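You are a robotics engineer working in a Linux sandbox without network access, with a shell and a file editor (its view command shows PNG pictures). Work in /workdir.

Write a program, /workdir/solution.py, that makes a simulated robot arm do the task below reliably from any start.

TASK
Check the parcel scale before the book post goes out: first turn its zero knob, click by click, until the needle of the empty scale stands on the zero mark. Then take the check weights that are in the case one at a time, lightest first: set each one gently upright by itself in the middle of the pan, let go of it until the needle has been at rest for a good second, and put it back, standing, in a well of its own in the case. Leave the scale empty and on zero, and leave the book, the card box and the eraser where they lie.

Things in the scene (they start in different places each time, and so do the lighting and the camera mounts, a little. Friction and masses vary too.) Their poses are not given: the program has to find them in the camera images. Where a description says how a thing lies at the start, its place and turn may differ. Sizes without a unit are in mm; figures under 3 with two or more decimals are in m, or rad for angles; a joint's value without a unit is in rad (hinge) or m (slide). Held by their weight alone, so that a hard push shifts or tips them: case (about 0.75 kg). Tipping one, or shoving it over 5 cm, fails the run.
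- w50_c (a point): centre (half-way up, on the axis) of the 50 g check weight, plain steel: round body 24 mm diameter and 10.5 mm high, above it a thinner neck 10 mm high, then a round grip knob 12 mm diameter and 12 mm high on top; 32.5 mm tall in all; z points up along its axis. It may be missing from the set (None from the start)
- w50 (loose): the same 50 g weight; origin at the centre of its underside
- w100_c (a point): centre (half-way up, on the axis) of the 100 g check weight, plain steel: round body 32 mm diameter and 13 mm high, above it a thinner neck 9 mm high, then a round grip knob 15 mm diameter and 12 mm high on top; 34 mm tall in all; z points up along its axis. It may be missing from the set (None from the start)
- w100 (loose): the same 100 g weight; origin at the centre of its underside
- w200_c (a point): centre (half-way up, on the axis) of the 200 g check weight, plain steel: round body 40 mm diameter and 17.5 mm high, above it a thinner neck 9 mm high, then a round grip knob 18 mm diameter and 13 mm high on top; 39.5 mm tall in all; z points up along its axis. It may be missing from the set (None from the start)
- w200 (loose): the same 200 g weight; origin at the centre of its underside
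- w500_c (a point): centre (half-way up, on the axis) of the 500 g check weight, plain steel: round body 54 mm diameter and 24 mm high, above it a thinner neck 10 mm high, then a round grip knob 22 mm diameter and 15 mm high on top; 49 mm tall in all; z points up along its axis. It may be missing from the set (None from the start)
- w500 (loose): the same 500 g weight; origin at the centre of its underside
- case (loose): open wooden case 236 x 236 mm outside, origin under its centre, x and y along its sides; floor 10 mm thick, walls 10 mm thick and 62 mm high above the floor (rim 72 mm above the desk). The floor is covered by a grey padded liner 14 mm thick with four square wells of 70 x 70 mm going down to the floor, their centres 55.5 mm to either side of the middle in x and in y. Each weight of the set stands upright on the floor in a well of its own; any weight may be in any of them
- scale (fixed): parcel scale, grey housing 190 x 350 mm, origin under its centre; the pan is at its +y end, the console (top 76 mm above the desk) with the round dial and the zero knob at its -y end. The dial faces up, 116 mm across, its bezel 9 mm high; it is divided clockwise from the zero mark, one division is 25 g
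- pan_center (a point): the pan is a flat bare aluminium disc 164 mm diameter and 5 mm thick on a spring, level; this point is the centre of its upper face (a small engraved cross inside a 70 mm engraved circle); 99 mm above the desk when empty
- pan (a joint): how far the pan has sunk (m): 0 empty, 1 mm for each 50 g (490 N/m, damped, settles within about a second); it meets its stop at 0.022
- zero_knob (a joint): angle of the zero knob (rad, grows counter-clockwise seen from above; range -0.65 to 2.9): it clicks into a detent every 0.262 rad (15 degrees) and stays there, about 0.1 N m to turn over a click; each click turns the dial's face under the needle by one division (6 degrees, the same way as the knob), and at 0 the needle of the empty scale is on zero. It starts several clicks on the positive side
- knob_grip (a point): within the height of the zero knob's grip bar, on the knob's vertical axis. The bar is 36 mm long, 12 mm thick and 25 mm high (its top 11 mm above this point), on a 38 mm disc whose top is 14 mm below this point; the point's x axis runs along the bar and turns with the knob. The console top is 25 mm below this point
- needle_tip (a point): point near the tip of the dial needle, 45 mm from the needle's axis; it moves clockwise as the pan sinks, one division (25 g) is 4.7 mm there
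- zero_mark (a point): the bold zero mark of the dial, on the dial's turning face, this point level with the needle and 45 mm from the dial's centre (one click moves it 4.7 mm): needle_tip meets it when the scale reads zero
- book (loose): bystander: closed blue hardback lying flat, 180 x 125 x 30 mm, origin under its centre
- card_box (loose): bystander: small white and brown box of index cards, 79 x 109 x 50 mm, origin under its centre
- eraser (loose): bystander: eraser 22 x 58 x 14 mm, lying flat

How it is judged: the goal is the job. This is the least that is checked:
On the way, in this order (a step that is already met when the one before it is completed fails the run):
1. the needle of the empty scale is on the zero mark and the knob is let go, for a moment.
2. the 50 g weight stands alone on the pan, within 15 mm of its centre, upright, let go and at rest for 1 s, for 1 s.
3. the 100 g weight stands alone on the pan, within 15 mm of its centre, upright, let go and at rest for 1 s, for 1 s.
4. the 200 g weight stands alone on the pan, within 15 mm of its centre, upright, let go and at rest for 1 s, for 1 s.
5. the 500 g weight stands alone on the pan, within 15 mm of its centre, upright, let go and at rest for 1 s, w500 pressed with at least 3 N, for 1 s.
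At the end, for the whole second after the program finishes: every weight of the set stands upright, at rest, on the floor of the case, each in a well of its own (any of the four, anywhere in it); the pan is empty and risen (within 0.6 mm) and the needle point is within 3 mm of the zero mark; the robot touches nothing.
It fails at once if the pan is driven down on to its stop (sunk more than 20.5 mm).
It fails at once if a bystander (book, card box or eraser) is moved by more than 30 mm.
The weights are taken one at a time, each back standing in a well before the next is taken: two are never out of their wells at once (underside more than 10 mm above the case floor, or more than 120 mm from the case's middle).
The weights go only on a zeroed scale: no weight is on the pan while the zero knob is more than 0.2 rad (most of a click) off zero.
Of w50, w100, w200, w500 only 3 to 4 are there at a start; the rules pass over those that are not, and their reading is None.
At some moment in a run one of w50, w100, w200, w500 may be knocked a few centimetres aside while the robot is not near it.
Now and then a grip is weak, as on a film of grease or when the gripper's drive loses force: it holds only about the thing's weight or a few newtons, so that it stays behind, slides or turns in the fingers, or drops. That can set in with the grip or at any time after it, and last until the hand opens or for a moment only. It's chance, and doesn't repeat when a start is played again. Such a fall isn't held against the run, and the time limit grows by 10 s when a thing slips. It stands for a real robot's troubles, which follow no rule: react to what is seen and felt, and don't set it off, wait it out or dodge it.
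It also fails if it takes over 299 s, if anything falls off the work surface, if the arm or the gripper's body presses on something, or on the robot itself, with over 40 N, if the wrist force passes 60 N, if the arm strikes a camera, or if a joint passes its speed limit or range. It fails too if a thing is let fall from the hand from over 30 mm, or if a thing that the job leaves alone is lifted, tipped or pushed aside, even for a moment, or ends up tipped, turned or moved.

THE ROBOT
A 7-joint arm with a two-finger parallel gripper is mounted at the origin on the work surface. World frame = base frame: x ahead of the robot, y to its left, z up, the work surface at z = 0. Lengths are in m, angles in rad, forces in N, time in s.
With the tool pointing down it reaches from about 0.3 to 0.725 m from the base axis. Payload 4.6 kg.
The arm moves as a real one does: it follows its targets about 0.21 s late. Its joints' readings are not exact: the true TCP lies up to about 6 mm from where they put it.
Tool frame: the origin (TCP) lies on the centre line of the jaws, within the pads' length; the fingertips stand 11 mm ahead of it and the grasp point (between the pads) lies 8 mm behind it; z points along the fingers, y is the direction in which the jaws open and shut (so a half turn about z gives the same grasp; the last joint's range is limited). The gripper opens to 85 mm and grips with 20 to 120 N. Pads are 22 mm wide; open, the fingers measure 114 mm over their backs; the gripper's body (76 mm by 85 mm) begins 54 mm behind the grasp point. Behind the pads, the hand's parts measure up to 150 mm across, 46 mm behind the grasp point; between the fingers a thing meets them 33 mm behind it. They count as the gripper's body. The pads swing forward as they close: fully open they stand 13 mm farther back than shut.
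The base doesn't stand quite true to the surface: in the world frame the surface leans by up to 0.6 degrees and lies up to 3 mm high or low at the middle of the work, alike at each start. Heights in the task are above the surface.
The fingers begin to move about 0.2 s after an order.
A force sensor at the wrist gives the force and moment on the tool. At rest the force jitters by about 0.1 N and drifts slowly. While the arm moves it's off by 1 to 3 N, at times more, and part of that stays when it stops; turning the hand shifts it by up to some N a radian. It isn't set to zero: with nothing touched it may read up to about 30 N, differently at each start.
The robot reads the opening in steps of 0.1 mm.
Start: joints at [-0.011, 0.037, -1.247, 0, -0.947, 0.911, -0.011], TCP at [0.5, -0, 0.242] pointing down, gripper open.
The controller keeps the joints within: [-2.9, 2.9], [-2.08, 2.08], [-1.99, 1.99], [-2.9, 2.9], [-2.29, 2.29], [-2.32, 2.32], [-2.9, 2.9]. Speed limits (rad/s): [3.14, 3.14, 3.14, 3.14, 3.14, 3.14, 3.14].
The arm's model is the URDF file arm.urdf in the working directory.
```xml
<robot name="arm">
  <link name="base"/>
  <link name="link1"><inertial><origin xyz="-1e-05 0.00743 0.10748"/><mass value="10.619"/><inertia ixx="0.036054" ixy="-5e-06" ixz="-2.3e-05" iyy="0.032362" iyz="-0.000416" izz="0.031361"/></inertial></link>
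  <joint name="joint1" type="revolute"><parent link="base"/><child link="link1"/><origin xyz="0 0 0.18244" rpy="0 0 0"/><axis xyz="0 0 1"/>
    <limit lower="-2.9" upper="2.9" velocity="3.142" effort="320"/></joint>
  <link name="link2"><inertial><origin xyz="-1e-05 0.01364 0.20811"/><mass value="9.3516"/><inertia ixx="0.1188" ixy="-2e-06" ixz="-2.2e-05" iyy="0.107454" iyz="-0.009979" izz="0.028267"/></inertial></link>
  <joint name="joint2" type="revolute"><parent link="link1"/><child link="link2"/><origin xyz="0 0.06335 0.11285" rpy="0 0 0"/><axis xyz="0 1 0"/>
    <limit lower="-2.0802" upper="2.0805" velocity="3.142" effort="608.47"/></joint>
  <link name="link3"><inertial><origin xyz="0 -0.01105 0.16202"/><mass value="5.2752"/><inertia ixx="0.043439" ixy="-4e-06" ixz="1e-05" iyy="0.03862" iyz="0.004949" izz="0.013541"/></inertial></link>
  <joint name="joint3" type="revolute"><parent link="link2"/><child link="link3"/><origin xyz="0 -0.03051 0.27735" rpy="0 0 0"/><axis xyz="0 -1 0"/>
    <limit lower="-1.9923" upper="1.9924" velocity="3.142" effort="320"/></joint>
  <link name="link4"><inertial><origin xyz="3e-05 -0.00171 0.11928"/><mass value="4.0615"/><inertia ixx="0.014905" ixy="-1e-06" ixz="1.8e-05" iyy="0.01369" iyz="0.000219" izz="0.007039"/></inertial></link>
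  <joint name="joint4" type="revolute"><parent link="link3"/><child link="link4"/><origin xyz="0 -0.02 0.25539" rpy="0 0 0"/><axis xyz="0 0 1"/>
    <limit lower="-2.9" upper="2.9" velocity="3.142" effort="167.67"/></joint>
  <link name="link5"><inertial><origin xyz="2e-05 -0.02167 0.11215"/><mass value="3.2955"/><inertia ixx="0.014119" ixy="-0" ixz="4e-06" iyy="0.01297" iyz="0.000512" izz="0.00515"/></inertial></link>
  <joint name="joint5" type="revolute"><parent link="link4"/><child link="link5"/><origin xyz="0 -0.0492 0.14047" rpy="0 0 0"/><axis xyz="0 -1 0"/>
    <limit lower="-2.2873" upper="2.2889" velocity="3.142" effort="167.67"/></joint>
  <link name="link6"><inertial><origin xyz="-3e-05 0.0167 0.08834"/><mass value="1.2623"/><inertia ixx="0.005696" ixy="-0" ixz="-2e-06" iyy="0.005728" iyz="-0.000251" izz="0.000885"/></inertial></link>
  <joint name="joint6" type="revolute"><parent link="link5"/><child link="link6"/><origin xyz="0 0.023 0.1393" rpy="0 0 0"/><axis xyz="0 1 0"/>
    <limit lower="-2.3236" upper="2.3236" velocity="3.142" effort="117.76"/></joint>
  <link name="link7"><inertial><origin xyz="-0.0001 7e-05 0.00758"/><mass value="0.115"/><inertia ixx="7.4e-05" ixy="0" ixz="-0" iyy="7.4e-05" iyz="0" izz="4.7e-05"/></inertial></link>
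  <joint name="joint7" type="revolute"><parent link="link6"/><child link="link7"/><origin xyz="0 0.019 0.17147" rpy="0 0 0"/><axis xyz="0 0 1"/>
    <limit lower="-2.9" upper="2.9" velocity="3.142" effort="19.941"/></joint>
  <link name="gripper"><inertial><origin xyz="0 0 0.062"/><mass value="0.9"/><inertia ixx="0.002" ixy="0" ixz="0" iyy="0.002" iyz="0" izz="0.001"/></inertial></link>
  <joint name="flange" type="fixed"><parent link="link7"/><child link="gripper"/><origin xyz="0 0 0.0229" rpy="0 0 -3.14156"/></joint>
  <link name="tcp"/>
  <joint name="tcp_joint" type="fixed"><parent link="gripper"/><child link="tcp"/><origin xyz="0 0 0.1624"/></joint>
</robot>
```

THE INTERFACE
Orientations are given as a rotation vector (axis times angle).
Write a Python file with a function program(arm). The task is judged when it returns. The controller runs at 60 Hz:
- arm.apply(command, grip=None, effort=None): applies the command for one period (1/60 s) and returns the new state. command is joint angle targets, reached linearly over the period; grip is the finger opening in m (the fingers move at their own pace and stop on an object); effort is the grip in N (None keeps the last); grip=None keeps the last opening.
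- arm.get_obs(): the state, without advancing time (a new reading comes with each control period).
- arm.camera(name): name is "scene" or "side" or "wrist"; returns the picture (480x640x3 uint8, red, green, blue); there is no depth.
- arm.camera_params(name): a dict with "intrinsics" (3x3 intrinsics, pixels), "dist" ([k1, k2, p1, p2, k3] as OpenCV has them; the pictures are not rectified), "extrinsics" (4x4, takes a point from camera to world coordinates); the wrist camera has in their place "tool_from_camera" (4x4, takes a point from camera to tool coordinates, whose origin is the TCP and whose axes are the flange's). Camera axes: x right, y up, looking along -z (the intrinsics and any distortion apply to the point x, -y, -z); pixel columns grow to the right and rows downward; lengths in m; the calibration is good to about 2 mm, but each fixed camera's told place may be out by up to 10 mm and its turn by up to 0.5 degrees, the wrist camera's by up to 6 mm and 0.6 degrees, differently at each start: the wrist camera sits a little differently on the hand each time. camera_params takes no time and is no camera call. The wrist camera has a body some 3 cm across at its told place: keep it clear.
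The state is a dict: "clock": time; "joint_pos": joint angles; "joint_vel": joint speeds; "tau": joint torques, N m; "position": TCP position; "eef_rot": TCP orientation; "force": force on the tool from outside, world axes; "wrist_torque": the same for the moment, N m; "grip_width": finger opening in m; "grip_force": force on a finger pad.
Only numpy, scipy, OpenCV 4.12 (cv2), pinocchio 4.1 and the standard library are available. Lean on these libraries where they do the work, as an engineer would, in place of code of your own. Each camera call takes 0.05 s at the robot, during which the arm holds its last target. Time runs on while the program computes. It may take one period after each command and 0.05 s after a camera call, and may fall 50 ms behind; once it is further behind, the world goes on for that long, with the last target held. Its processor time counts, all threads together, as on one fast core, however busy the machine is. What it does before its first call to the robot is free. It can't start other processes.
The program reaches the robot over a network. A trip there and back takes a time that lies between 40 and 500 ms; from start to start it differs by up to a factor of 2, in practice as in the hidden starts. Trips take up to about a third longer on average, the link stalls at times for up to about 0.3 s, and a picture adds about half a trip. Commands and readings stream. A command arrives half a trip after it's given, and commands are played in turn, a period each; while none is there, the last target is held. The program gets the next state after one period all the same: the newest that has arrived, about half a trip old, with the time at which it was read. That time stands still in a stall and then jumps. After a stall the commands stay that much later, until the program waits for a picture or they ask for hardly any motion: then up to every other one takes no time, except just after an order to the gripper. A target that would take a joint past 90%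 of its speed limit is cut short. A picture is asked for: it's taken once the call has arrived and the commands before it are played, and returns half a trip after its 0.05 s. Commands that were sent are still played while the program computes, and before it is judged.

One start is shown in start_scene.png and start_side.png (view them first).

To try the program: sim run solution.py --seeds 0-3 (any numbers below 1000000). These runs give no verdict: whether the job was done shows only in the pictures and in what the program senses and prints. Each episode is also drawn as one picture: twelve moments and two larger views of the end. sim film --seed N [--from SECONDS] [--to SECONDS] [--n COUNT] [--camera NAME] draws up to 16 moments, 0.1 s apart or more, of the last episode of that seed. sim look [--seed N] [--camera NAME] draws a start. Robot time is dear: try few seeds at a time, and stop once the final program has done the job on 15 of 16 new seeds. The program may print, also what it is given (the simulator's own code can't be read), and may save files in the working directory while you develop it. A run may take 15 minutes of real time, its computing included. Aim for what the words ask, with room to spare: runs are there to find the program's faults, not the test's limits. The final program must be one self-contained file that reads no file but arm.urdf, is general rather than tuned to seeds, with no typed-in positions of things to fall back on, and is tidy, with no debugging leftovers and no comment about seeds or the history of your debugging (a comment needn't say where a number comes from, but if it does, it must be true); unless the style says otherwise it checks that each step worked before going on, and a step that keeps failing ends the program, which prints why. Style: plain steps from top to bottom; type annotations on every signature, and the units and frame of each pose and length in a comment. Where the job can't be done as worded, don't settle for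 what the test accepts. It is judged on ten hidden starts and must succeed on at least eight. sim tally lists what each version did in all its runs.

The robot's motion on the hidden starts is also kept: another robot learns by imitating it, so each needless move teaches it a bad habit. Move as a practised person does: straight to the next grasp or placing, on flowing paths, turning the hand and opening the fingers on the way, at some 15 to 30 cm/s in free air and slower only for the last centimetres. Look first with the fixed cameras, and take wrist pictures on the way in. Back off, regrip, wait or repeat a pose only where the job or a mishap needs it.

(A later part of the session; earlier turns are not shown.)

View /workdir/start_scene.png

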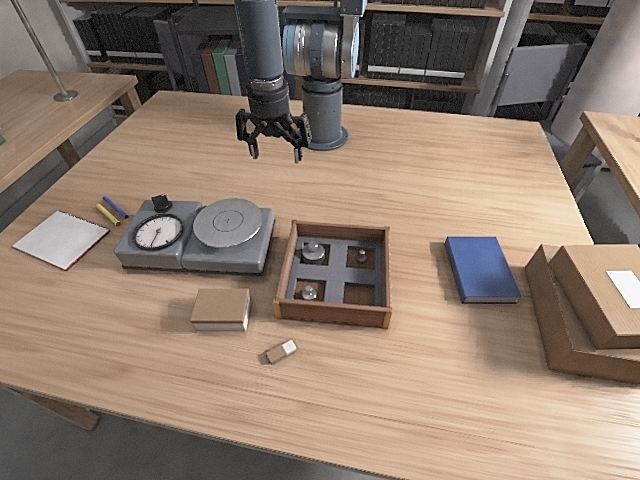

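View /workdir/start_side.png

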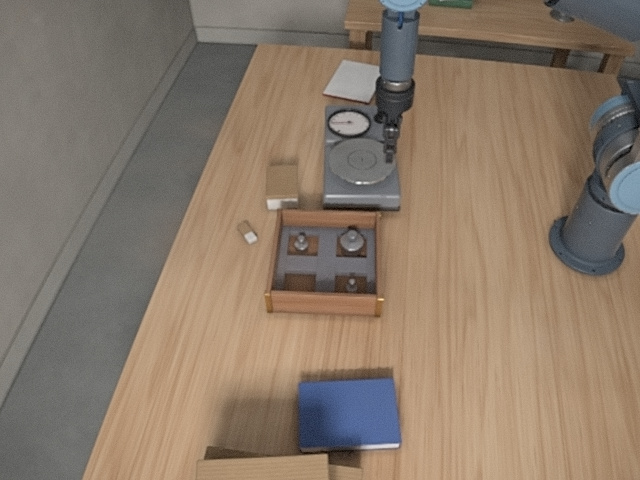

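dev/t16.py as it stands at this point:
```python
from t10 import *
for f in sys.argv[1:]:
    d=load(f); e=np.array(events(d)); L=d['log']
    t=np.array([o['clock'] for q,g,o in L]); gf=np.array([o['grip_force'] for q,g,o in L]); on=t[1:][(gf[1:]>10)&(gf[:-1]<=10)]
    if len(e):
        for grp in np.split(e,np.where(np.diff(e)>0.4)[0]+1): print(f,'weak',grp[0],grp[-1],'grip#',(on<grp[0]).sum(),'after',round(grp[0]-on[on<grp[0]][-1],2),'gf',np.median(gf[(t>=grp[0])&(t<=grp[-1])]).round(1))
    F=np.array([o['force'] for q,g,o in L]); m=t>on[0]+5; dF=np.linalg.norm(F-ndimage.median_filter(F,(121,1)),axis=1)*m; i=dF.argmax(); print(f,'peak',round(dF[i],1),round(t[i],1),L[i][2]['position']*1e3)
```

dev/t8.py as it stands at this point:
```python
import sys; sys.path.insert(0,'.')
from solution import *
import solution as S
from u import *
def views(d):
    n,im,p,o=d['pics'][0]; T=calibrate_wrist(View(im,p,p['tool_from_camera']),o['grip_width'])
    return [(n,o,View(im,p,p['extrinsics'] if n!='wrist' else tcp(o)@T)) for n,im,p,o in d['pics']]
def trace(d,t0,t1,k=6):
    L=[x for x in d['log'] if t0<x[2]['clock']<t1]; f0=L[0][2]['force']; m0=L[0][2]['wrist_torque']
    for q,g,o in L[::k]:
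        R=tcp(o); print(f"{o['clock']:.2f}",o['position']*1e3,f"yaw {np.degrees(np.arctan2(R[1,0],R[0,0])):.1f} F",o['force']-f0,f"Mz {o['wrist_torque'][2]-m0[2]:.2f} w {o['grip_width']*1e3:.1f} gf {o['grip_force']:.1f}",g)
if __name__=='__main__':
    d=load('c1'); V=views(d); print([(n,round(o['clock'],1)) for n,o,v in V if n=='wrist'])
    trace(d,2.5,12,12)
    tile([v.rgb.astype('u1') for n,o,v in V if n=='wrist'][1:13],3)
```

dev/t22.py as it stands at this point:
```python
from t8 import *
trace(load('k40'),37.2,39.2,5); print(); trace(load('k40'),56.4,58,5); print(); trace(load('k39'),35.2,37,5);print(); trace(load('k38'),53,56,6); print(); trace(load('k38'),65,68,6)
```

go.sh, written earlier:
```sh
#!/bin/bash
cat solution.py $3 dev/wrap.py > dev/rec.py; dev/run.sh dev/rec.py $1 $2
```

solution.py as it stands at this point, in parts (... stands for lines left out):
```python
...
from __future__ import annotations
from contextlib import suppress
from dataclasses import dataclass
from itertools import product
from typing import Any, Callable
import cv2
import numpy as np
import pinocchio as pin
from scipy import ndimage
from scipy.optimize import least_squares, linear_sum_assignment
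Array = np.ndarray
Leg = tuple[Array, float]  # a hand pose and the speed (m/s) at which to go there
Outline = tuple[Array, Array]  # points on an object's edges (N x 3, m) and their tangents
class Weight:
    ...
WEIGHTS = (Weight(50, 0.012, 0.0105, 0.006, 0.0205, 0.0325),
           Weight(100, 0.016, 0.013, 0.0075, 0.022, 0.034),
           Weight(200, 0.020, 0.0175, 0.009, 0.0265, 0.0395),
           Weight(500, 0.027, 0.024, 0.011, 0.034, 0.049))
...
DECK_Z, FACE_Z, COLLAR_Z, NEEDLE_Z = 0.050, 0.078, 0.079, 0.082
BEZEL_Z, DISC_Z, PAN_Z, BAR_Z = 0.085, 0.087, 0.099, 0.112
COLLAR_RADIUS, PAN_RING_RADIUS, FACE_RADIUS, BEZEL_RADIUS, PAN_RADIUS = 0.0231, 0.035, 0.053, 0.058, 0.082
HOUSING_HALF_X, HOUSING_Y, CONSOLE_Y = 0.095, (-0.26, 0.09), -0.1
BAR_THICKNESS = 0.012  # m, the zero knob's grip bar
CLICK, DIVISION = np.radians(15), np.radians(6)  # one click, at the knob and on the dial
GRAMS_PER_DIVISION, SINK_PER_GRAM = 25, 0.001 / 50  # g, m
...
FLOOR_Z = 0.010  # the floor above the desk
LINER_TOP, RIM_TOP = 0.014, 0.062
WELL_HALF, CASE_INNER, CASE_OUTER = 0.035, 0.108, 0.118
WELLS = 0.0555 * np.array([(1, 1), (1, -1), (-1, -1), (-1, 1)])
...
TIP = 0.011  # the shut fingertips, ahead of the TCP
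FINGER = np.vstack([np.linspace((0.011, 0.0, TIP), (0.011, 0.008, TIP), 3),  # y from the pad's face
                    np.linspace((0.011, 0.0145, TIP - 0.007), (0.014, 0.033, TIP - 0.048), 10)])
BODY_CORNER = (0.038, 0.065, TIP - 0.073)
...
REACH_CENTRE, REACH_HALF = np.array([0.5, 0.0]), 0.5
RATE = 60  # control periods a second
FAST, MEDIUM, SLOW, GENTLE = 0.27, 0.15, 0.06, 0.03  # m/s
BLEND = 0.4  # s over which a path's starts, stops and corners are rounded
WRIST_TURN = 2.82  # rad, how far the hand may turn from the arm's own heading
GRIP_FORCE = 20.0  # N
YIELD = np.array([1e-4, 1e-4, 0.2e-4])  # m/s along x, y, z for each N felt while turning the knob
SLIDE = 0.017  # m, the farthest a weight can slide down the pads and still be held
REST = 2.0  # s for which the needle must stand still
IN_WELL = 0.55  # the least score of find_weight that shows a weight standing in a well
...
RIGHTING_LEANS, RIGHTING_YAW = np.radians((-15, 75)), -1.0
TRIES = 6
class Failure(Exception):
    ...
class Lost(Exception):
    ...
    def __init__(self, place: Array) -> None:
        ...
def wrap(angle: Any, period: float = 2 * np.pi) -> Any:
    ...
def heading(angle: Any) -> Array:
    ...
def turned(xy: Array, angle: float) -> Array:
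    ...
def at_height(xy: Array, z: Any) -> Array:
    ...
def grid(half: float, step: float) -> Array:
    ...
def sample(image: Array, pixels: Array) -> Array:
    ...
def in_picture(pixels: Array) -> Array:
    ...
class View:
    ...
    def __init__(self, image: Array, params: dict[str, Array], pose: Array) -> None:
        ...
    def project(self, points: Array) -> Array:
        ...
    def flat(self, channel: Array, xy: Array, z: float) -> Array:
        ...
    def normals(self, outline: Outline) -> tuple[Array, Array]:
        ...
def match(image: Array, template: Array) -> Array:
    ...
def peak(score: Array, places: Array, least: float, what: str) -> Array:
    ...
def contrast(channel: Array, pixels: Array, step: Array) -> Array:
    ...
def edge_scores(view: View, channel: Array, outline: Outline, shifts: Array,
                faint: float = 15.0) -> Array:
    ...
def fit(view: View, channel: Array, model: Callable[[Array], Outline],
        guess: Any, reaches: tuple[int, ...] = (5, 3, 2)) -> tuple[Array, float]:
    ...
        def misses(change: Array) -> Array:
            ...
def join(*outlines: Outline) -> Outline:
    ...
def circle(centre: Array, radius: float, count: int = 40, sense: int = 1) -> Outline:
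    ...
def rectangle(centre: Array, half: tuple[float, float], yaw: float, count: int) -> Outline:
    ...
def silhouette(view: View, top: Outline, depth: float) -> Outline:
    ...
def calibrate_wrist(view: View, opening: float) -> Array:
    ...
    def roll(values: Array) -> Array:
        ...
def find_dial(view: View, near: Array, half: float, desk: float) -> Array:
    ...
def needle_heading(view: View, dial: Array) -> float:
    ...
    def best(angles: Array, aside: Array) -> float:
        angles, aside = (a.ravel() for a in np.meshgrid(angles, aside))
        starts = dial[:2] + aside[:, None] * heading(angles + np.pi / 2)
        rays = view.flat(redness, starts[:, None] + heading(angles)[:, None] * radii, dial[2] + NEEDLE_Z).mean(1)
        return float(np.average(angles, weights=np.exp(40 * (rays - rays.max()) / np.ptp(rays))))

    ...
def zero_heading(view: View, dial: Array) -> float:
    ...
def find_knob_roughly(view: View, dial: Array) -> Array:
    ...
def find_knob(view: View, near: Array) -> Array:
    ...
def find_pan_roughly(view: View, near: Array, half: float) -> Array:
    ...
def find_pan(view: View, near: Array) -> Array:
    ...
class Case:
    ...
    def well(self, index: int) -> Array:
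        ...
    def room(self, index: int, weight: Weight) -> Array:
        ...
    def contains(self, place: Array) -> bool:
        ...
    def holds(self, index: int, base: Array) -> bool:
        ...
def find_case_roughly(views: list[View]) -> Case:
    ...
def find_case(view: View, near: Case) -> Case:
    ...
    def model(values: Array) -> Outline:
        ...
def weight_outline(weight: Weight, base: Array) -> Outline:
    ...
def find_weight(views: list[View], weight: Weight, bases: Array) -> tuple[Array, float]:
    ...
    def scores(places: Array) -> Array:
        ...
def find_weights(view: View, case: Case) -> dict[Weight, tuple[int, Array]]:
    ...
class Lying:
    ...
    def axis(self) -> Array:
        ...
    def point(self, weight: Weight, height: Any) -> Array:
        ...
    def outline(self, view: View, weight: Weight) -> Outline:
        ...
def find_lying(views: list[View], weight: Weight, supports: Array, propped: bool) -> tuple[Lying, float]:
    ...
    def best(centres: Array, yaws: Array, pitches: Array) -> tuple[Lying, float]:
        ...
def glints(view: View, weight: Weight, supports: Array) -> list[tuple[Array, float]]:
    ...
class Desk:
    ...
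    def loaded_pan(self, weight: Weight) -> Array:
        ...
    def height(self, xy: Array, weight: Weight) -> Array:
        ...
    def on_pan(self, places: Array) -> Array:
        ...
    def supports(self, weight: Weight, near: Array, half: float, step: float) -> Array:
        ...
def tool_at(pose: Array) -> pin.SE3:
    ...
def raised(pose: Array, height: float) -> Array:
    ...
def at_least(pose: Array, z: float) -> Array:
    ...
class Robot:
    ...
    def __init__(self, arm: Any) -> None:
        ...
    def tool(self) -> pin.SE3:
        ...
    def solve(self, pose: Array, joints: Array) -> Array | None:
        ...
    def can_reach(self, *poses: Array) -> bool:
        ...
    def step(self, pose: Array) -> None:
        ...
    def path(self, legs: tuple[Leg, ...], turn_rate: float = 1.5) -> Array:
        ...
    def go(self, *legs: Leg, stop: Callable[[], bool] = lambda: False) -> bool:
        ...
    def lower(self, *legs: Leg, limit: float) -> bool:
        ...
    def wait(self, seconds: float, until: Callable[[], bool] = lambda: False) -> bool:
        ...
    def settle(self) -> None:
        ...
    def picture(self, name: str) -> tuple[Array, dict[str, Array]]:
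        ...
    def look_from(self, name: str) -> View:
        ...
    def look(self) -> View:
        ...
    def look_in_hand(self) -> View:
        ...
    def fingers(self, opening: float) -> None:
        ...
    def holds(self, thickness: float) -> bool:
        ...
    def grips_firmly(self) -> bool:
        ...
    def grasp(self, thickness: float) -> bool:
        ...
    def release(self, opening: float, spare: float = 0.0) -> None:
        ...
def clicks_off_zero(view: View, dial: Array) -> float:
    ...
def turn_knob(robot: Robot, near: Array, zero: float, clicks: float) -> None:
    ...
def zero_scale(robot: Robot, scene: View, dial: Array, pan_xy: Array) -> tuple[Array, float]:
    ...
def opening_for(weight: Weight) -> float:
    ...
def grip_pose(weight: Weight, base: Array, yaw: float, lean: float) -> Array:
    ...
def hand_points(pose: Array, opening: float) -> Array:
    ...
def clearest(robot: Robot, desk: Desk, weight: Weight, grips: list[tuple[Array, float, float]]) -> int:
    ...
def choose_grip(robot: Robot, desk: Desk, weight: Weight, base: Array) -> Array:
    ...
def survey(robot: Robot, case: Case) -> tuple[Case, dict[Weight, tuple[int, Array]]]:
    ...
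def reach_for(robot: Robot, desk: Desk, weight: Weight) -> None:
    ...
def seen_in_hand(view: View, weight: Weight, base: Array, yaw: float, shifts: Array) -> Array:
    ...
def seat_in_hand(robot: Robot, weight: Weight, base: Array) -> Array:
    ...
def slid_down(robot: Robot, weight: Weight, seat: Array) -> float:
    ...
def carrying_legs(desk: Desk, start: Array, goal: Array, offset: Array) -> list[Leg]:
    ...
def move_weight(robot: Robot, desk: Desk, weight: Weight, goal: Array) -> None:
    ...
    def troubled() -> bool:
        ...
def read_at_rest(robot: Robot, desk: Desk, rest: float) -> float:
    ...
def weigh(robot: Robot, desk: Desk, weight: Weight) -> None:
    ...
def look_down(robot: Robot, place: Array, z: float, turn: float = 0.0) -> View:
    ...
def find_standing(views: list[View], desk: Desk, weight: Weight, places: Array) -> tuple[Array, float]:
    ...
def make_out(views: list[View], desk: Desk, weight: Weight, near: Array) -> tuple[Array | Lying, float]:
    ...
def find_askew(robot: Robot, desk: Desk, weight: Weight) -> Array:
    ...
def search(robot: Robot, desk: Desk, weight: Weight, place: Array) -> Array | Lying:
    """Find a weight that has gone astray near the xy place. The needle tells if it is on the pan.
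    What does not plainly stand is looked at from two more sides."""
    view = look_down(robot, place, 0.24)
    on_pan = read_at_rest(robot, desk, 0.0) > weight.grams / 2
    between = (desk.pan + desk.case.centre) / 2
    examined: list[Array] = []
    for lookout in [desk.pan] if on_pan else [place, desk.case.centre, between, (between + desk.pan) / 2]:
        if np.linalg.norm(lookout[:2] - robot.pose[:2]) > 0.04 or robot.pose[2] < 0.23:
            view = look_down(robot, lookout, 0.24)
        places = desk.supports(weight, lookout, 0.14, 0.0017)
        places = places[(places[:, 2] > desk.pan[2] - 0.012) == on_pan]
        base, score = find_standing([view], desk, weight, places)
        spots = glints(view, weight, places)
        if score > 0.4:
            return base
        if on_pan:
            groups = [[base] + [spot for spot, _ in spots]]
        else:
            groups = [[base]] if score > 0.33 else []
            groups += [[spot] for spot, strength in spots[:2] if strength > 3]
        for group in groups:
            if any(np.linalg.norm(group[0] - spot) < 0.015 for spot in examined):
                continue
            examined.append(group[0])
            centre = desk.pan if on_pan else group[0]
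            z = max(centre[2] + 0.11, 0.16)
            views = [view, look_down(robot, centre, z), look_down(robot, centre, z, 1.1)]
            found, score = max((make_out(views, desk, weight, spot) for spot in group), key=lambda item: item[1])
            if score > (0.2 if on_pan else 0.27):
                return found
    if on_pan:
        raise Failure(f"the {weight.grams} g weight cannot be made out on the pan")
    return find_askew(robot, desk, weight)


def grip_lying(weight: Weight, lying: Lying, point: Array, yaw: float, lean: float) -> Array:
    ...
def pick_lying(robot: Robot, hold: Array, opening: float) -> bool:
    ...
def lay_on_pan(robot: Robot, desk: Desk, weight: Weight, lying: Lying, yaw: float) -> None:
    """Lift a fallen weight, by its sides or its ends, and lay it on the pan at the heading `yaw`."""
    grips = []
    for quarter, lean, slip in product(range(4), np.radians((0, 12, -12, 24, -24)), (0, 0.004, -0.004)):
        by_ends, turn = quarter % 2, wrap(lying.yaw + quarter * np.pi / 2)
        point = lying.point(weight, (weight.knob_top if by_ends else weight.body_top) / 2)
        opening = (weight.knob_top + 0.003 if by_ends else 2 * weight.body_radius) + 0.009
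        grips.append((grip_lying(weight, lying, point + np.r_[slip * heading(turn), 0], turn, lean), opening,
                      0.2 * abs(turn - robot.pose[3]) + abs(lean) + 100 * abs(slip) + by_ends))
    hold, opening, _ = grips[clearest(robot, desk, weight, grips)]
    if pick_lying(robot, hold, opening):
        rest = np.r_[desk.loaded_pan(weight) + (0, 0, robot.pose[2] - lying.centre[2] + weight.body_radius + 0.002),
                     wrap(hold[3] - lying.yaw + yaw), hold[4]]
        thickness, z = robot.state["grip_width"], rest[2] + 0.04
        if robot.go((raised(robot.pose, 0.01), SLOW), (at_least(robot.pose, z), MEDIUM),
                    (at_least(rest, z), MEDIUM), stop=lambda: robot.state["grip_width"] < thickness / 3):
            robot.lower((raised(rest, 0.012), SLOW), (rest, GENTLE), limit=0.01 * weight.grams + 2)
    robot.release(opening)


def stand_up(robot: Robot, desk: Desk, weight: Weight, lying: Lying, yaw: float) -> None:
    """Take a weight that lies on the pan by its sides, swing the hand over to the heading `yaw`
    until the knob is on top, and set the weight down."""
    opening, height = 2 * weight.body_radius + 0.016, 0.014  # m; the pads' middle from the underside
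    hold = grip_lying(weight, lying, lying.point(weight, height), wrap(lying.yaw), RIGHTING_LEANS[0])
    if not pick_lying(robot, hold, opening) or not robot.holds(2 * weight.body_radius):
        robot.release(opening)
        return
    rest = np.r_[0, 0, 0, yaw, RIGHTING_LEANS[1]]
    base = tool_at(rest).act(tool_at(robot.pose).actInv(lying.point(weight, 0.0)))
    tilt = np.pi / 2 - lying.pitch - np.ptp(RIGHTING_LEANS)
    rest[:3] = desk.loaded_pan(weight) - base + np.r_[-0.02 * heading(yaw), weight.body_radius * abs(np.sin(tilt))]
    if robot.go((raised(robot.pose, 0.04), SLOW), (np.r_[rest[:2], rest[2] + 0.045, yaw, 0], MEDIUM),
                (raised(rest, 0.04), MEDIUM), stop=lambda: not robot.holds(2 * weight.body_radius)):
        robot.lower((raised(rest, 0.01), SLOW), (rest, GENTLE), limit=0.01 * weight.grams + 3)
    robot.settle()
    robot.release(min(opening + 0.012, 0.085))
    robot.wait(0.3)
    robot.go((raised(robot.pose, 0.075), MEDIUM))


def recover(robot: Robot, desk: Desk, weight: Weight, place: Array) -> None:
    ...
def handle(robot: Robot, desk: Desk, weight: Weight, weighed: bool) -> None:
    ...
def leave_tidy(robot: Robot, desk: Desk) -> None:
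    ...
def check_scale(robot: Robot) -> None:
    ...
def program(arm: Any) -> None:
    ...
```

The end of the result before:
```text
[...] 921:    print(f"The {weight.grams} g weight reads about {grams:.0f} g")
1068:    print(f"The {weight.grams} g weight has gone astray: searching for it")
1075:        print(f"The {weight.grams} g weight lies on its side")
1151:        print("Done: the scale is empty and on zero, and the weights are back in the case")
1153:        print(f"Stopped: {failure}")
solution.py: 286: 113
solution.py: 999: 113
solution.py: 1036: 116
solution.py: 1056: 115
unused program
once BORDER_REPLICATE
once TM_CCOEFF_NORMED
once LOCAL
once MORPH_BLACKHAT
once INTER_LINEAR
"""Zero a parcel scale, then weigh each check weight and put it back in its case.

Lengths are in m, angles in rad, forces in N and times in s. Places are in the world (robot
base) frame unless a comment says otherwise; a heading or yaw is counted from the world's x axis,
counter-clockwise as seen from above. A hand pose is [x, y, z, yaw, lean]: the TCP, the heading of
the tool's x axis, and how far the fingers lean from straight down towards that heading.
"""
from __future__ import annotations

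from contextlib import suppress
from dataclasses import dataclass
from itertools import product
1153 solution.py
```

```bash
cd /workdir && cat > dev/p5.py <<'EOF'
s=open('solution.py').read()
def rep(a,b):
    global s
    assert s.count(a)==1,(s.count(a),a)
    s=s.replace(a,b)
rep("""        rays = view.flat(redness, starts[:, None] + heading(angles)[:, None] * radii, dial[2] + NEEDLE_Z).mean(1)
""","""        places = starts[:, None] + heading(angles)[:, None] * radii
        rays = view.flat(redness, places, dial[2] + NEEDLE_Z).mean(1)
""")
rep("""            found, score = max((make_out(views, desk, weight, spot) for spot in group), key=lambda item: item[1])
""","""            found, score = max((make_out(views, desk, weight, spot) for spot in group),
                               key=lambda item: item[1])
""")
rep("""        rest = np.r_[desk.loaded_pan(weight) + (0, 0, robot.pose[2] - lying.centre[2] + weight.body_radius + 0.002),
                     wrap(hold[3] - lying.yaw + yaw), hold[4]]
""","""        height = robot.pose[2] - lying.centre[2] + weight.body_radius + 0.002  # m, TCP above the pan
        rest = np.r_[desk.loaded_pan(weight) + (0, 0, height), wrap(hold[3] - lying.yaw + yaw), hold[4]]
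""")
rep("""    rest[:3] = desk.loaded_pan(weight) - base + np.r_[-0.02 * heading(yaw), weight.body_radius * abs(np.sin(tilt))]
""","""    goal = desk.loaded_pan(weight) + np.r_[-0.02 * heading(yaw), weight.body_radius * abs(np.sin(tilt))]
    rest[:3] = goal - base
""")
open('solution.py','w').write(s)
EOF
python3 dev/p5.py; cp solution.py dev/v4.py; sim run solution.py --seeds 100-103
```

```text
seed 100: ran (68.72 s, 0.99 s of it while the program computed)
  peaks (forces smoothed over 0.04 s; joint_speed as a share of its limit): {'wrist_N': 23.53, 'joint_speed': 0.41}
  printed:
    Turning the zero knob by 4.0 clicks
    The 50 g weight reads about 48 g
    The 100 g weight reads about 96 g
    The 200 g weight reads about 197 g
    The grip on the 200 g weight is weak: setting it back
    The 500 g weight reads about 502 g
    Done: the scale is empty and on zero, and the weights are back in the case
seed 101: ran (74.62 s, 0.97 s of it while the program computed)
  peaks (forces smoothed over 0.04 s; joint_speed as a share of its limit): {'wrist_N': 17.34, 'joint_speed': 0.59}
  printed:
    Turning the zero knob by 8.0 clicks
    The 50 g weight reads about 46 g
    The 100 g weight reads about 97 g
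    The 200 g weight reads about 199 g
    The grip on the 200 g weight is weak: setting it back
    The 500 g weight reads about 501 g
    Done: the scale is empty and on zero, and the weights are back in the case
seed 102: ran (66.28 s, 1.2 s of it while the program computed)
  peaks (forces smoothed over 0.04 s; joint_speed as a share of its limit): {'wrist_N': 23.21, 'joint_speed': 0.59}
  printed:
    Turning the zero knob by 6.0 clicks
    The 50 g weight reads about 44 g
    The 100 g weight reads about 96 g
    The grip on the 500 g weight is weak: setting it back
    The 500 g weight has gone astray: searching for it
    The 500 g weight reads about 501 g
    The 500 g weight has gone astray: searching for it
    Done: the scale is empty and on zero, and the weights are back in the case
seed 103: ran (77.76 s, 0.9 s of it while the program computed)
  peaks (forces smoothed over 0.04 s; joint_speed as a share of its limit): {'wrist_N': 21.12, 'joint_speed': 0.47}
  printed:
    Turning the zero knob by 4.0 clicks
    The 50 g weight reads about 46 g
    The grip on the 100 g weight is weak: setting it back
    The grip on the 100 g weight is weak: setting it back
    The grip on the 100 g weight is weak: setting it back
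    The 100 g weight reads about 94 g
    The 200 g weight reads about 198 g
    The 500 g weight reads about 501 g
    Done: the scale is empty and on zero, and the weights are back in the case
seed 100 drawn, picture: /workdir/pics/film_82_100.png
seed 101 drawn, picture: /workdir/pics/film_82_101.png
seed 102 drawn, picture: /workdir/pics/film_82_102.png
seed 103 drawn, picture: /workdir/pics/film_82_103.png
4 run
```

View /workdir/pics/film_82_102.png

```bash
cd /workdir && sim run solution.py --seeds 104-107
```

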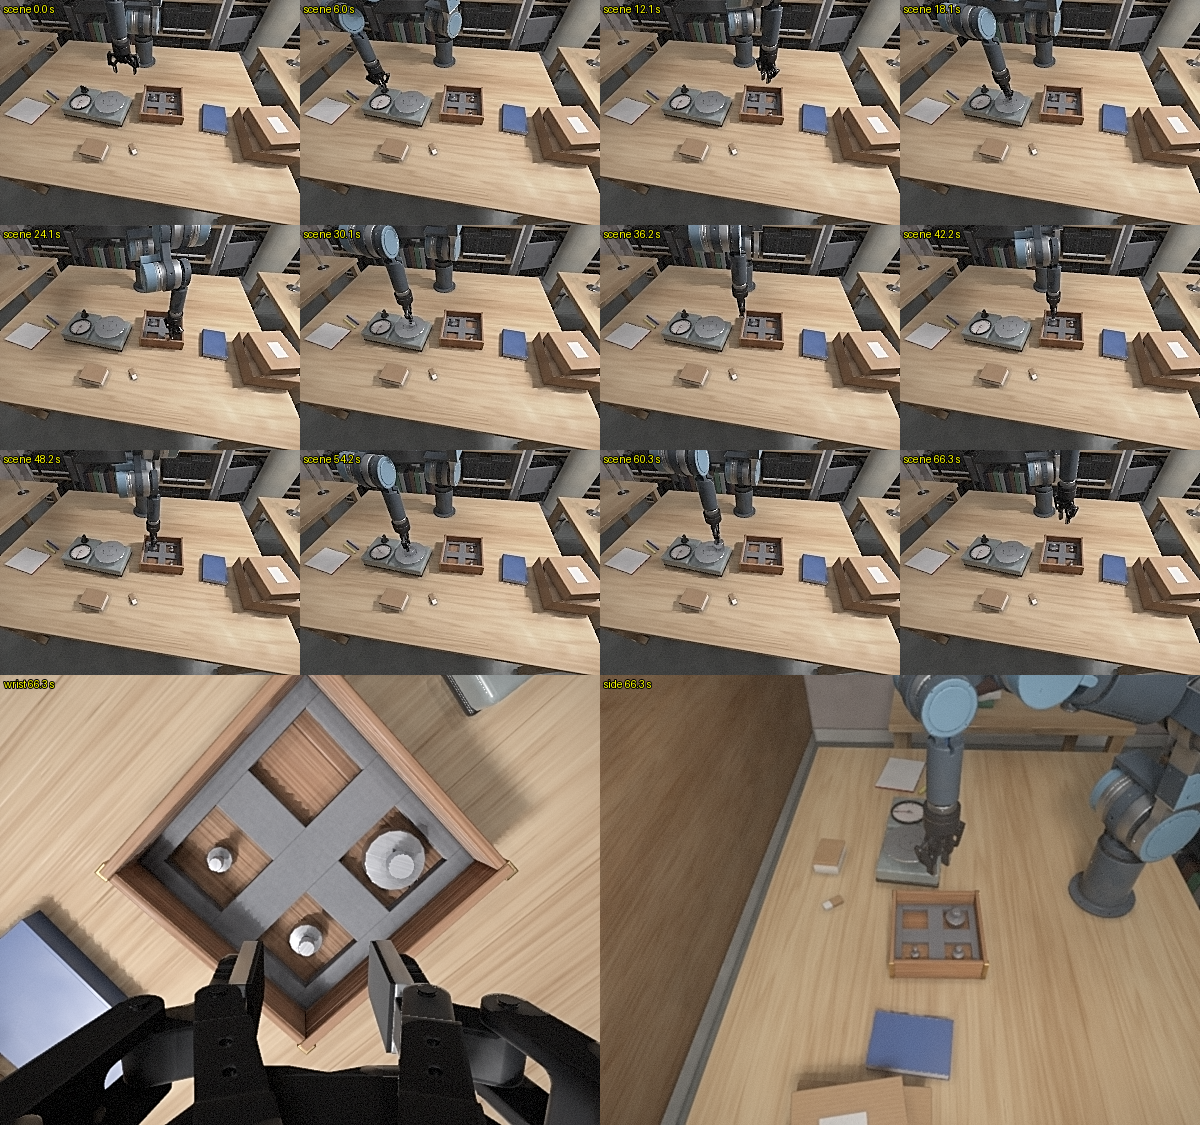

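```text
seed 104: ran (70.88 s, 0.97 s of it while the program computed)
  peaks (forces smoothed over 0.04 s; joint_speed as a share of its limit): {'wrist_N': 22.21, 'joint_speed': 0.61}
  printed:
    Turning the zero knob by 7.0 clicks
    The 50 g weight reads about 51 g
    The 100 g weight reads about 98 g
    The 200 g weight reads about 201 g
    The 500 g weight reads about 502 g
    Done: the scale is empty and on zero, and the weights are back in the case
seed 105: ran (72.32 s, 0.9 s of it while the program computed)
  peaks (forces smoothed over 0.04 s; joint_speed as a share of its limit): {'wrist_N': 20.3, 'joint_speed': 0.59}
  printed:
    Turning the zero knob by 6.0 clicks
    The 50 g weight reads about 50 g
    The grip on the 50 g weight is weak: setting it back
    The 100 g weight reads about 97 g
    The 200 g weight reads about 196 g
    The 500 g weight reads about 501 g
    Done: the scale is empty and on zero, and the weights are back in the case
seed 106: ran (72.68 s, 0.93 s of it while the program computed)
  peaks (forces smoothed over 0.04 s; joint_speed as a share of its limit): {'wrist_N': 18.09, 'joint_speed': 0.62}
  printed:
    Turning the zero knob by 7.0 clicks
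    The grip on the 50 g weight is weak: setting it back
    The grip on the 50 g weight is weak: setting it back
    The 50 g weight reads about 46 g
    The 100 g weight reads about 93 g
    The 200 g weight reads about 196 g
    The 500 g weight reads about 497 g
    Done: the scale is empty and on zero, and the weights are back in the case
seed 107: ran (53.89 s, 0.86 s of it while the program computed)
  peaks (forces smoothed over 0.04 s; joint_speed as a share of its limit): {'wrist_N': 18.89, 'joint_speed': 0.53}
  printed:
    Turning the zero knob by 5.0 clicks
    The 50 g weight reads about 48 g
    The 100 g weight reads about 95 g
    The 200 g weight reads about 201 g
    Done: the scale is empty and on zero, and the weights are back in the case
seed 104 drawn, picture: /workdir/pics/film_86_104.png
seed 105 drawn, picture: /workdir/pics/film_86_105.png
seed 106 drawn, picture: /workdir/pics/film_86_106.png
seed 107 drawn, picture: /workdir/pics/film_86_107.png
4 run
```

```bash
cd /workdir && sim film --seed 103 --from 24 --to 42 --n 16 --camera wrist; dev/go.sh 103,106 m; python3 dev/t16.py m103 m106 2>/dev/null
```

```text
picture: /workdir/pics/part_0_103.png
seed 103: ran (71.33 s, 1.3 s of it while the program computed)
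  peaks (forces smoothed over 0.04 s; joint_speed as a share of its limit): {'wrist_N': 21.13, 'joint_speed': 0.47}
  printed:
    Turning the zero knob by 4.0 clicks
    The 50 g weight reads about 48 g
    The 100 g weight reads about 95 g
    The 200 g weight reads about 197 g
    The 500 g weight reads about 501 g
    Done: the scale is empty and on zero, and the weights are back in the case
seed 106: ran (74.63 s, 1.55 s of it while the program computed)
  peaks (forces smoothed over 0.04 s; joint_speed as a share of its limit): {'wrist_N': 27.4, 'joint_speed': 0.62}
  printed:
    Turning the zero knob by 7.0 clicks
    The 50 g weight reads about 47 g
    The 100 g weight reads about 94 g
    The 200 g weight reads about 196 g
    The 500 g weight reads about 498 g
    The 500 g weight has gone astray: searching for it
    Done: the scale is empty and on zero, and the weights are back in the case
seed 103 drawn, picture: /workdir/pics/film_88_103.png
seed 106 drawn, picture: /workdir/pics/film_88_106.png
2 run
m103 peak 15.7 56.5 [448.2  231.88  53.95]
m106 weak 61.49 61.5 grip# 9 after 0.82 gf 0.0
m106 peak 21.6 24.3 [567.22 105.87  42.11]
```

```bash
cd /workdir && cat > dev/t22.py <<'EOF'
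from t8 import *
d=load('m106'); trace(d,13.5,16.5,8); print(); trace(d,22.6,25.4,5)
V=views(d); print([(round(o['clock'],1)) for n,o,v in V if n=='wrist'])
tile([v.rgb.astype('u1') for n,o,v in V if n=='wrist' and 13<o['clock']<28],3)
EOF
python3 dev/t22.py
```

View /workdir/dev/a.png

```text
13.56 [573.   110.81 111.26] yaw -48.0 F [0. 0. 0.] Mz 0.00 w 28.0 gf 0.0 0.028
13.69 [572.95 110.74 111.07] yaw -48.0 F [-0.01 -0.07 -0.08] Mz 0.01 w 28.0 gf 0.0 0.028
13.82 [572.93 110.72 110.32] yaw -48.0 F [ 0.3   0.3  -0.04] Mz 0.01 w 28.0 gf 0.0 0.028
13.96 [572.24 110.59 103.62] yaw -48.0 F [0.22 0.28 0.56] Mz 0.01 w 28.0 gf 0.0 0.028
14.09 [570.74 110.32  88.62] yaw -48.0 F [0.16 0.1  0.32] Mz 0.01 w 28.0 gf 0.0 0.028
14.22 [569.87 110.16  70.87] yaw -48.0 F [-0.13 -1.12 -0.54] Mz 0.01 w 28.0 gf 0.0 0.028
14.36 [569.62 110.11  56.41] yaw -48.0 F [0.41 0.18 0.04] Mz 0.01 w 28.0 gf 0.0 0.028
14.48 [569.69 110.13  47.47] yaw -48.0 F [-0.17 -0.07 -0.67] Mz 0.00 w 28.0 gf 0.0 0.028
14.62 [569.73 110.29  42.27] yaw -48.0 F [ 0.21 -0.35 -0.42] Mz 0.00 w 28.0 gf 0.0 0.0
14.76 [569.83 110.43  40.7 ] yaw -48.0 F [ 0.48 -0.08 -0.38] Mz 0.00 w 28.0 gf 0.0 0.0
14.88 [569.84 110.5   40.23] yaw -48.0 F [1.29 0.32 0.45] Mz -0.00 w 11.0 gf 12.1 0.0
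15.18 [569.88 110.52  40.18] yaw -48.0 F [-0.49 -0.8   5.69] Mz 0.01 w 10.6 gf 21.3 0.0
15.31 [569.88 110.51  40.17] yaw -48.0 F [-0.43 -0.77  5.79] Mz -0.00 w 10.6 gf 21.3 0.0
15.44 [569.88 110.52  40.18] yaw -48.0 F [-0.4  -0.82  4.79] Mz 0.01 w 10.6 gf 21.3 0.0
15.57 [567.88 110.16  44.19] yaw -48.0 F [-0.03 -0.12 -2.13] Mz 0.01 w 10.6 gf 20.8 0.0
15.72 [568.72 110.31  65.28] yaw -48.0 F [-0.4  -0.05 -1.32] Mz 0.01 w 10.6 gf 20.8 0.0
15.84 [569.62 109.22  93.58] yaw -48.0 F [-0.45  0.03 -1.05] Mz -0.00 w 10.6 gf 20.8 0.0
15.97 [571.95  98.76 123.57] yaw -47.9 F [ 0.18  0.82 -0.49] Mz 0.01 w 10.6 gf 20.8 0.0
16.12 [576.11  73.84 144.02] yaw -47.9 F [ 0.79 -0.48 -0.38] Mz 0.01 w 10.6 gf 20.8 0.0
16.25 [580.81  42.38 151.59] yaw -48.0 F [-0.16  0.41 -0.8 ] Mz 0.01 w 10.6 gf 20.8 0.0
16.38 [586.01   8.09 153.94] yaw -48.0 F [ 0.51 -0.81 -1.77] Mz 0.01 w 10.6 gf 20.8 0.0

22.62 [576.89  55.87 151.82] yaw -48.0 F [0. 0. 0.] Mz 0.00 w 10.6 gf 21.2 0.0
22.70 [573.99  74.44 144.51] yaw -47.9 F [-0.35 -0.24  0.44] Mz 0.00 w 10.6 gf 21.2 0.0
22.78 [571.67  88.76 131.87] yaw -47.9 F [-0.2  -0.21 -0.45] Mz 0.00 w 10.6 gf 21.2 0.0
22.86 [570.05  97.11 117.03] yaw -47.9 F [-0.64  0.08  0.16] Mz 0.01 w 10.6 gf 21.2 0.0
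22.95 [568.73 102.49  97.75] yaw -47.9 F [-0.4   0.12 -0.38] Mz 0.00 w 10.6 gf 21.2 0.0
23.02 [567.99 104.5   83.74] yaw -47.9 F [ 0.24 -0.6  -1.53] Mz 0.00 w 10.6 gf 21.2 0.0
23.26 [567.36 105.9   61.71] yaw -48.0 F [ 0.02 -0.25 -0.87] Mz 0.01 w 10.6 gf 21.2 0.0
23.34 [567.42 105.93  59.63] yaw -48.0 F [-0.07 -0.36 -0.17] Mz 0.01 w 10.6 gf 21.2 0.0
23.42 [567.42 105.92  58.65] yaw -48.0 F [ 0.3  -0.17 -0.53] Mz 0.00 w 10.6 gf 21.2 0.0
23.51 [567.39 105.91  57.8 ] yaw -48.0 F [ 0.   -0.37 -0.43] Mz 0.01 w 10.6 gf 21.2 0.0
23.59 [567.39 105.91  56.51] yaw -48.0 F [ 0.14 -0.19 -0.29] Mz 0.00 w 10.6 gf 21.2 0.0
23.68 [567.34 105.92  54.1 ] yaw -48.0 F [-0.3  -0.3   0.16] Mz 0.01 w 10.6 gf 21.2 0.0
23.75 [567.21 105.88  51.17] yaw -48.0 F [-0.32 -0.17 -0.53] Mz 0.01 w 10.6 gf 21.2 0.0
23.83 [567.06 105.86  47.84] yaw -48.0 F [ 0.48 -0.42 -0.71] Mz 0.00 w 10.6 gf 21.2 0.0
23.92 [566.99 105.84  45.06] yaw -48.0 F [-0.43 -0.33 -0.89] Mz 0.01 w 10.6 gf 21.2 0.0
24.01 [566.98 105.84  42.97] yaw -48.0 F [ 0.22  0.09 -0.44] Mz -0.00 w 10.6 gf 21.2 0.0
24.08 [567.06 105.85  42.21] yaw -48.0 F [-1.92 -2.07 12.74] Mz 0.01 w 10.6 gf 22.1 0.028
24.17 [567.17 105.87  42.15] yaw -48.0 F [-3.32 -2.16 17.19] Mz 0.02 w 10.6 gf 22.5 0.028
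24.26 [567.21 105.87  42.11] yaw -48.0 F [-4.08 -2.09 19.73] Mz 0.01 w 10.6 gf 22.7 0.028
24.33 [567.22 105.88  42.1 ] yaw -48.0 F [-3.51 -1.8  16.61] Mz 0.01 w 11.1 gf 12.3 0.028
24.43 [567.17 105.87  41.26] yaw -48.0 F [-0.42 -0.63 -0.16] Mz 0.02 w 23.9 gf 0.0 0.031
24.50 [567.02 105.85  41.  ] yaw -48.0 F [-0.15 -0.59 -0.25] Mz 0.02 w 28.0 gf 0.0 0.031
24.58 [566.98 105.84  40.94] yaw -48.0 F [-0.27 -0.25 -0.08] Mz 0.01 w 28.0 gf 0.0 0.031
24.68 [566.98 105.84  40.94] yaw -48.0 F [-0.12 -0.36 -0.27] Mz 0.01 w 28.0 gf 0.0 0.031
24.76 [566.18 105.7   41.92] yaw -48.0 F [-0.28  0.04 -0.76] Mz 0.01 w 31.0 gf 0.0 0.031
24.83 [565.16 105.53  46.72] yaw -48.0 F [-0.25 -0.01 -0.94] Mz 0.01 w 31.0 gf 0.0 0.031
24.93 [564.01 105.96  58.86] yaw -48.0 F [ 1.3  -0.31 -0.25] Mz -0.01 w 31.0 gf 0.0 0.031
25.00 [559.5  106.85  70.49] yaw -48.0 F [ 1.16 -0.05  0.36] Mz 0.01 w 31.0 gf 0.0 0.031
25.08 [546.29 107.89  81.1 ] yaw -48.0 F [ 0.63 -0.2  -0.12] Mz -0.01 w 31.0 gf 0.0 0.031
25.18 [526.99 109.59  90.42] yaw -48.0 F [0.42 0.22 0.57] Mz 0.01 w 31.0 gf 0.0 0.031
25.25 [509.28 111.11  96.96] yaw -48.0 F [ 0.48 -0.39 -0.2 ] Mz -0.00 w 31.0 gf 0.0 0.031
25.33 [490.38 112.66 103.07] yaw -48.0 F [-0.84 -0.63  0.43] Mz 0.01 w 31.0 gf 0.0 0.031
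[0.1, 2.8, 9.4, 11.6, 13.4, 15.1, 16.8, 20.8, 21.4, 23.2, 25.9, 27.5, 29.5, 33.3, 34.0, 35.9, 38.7, 40.3, 42.6, 46.8, 47.5, 49.8, 52.5, 54.1, 56.2, 60.2, 60.9, 62.7, 64.4, 65.9, 68.1, 72.2]
```

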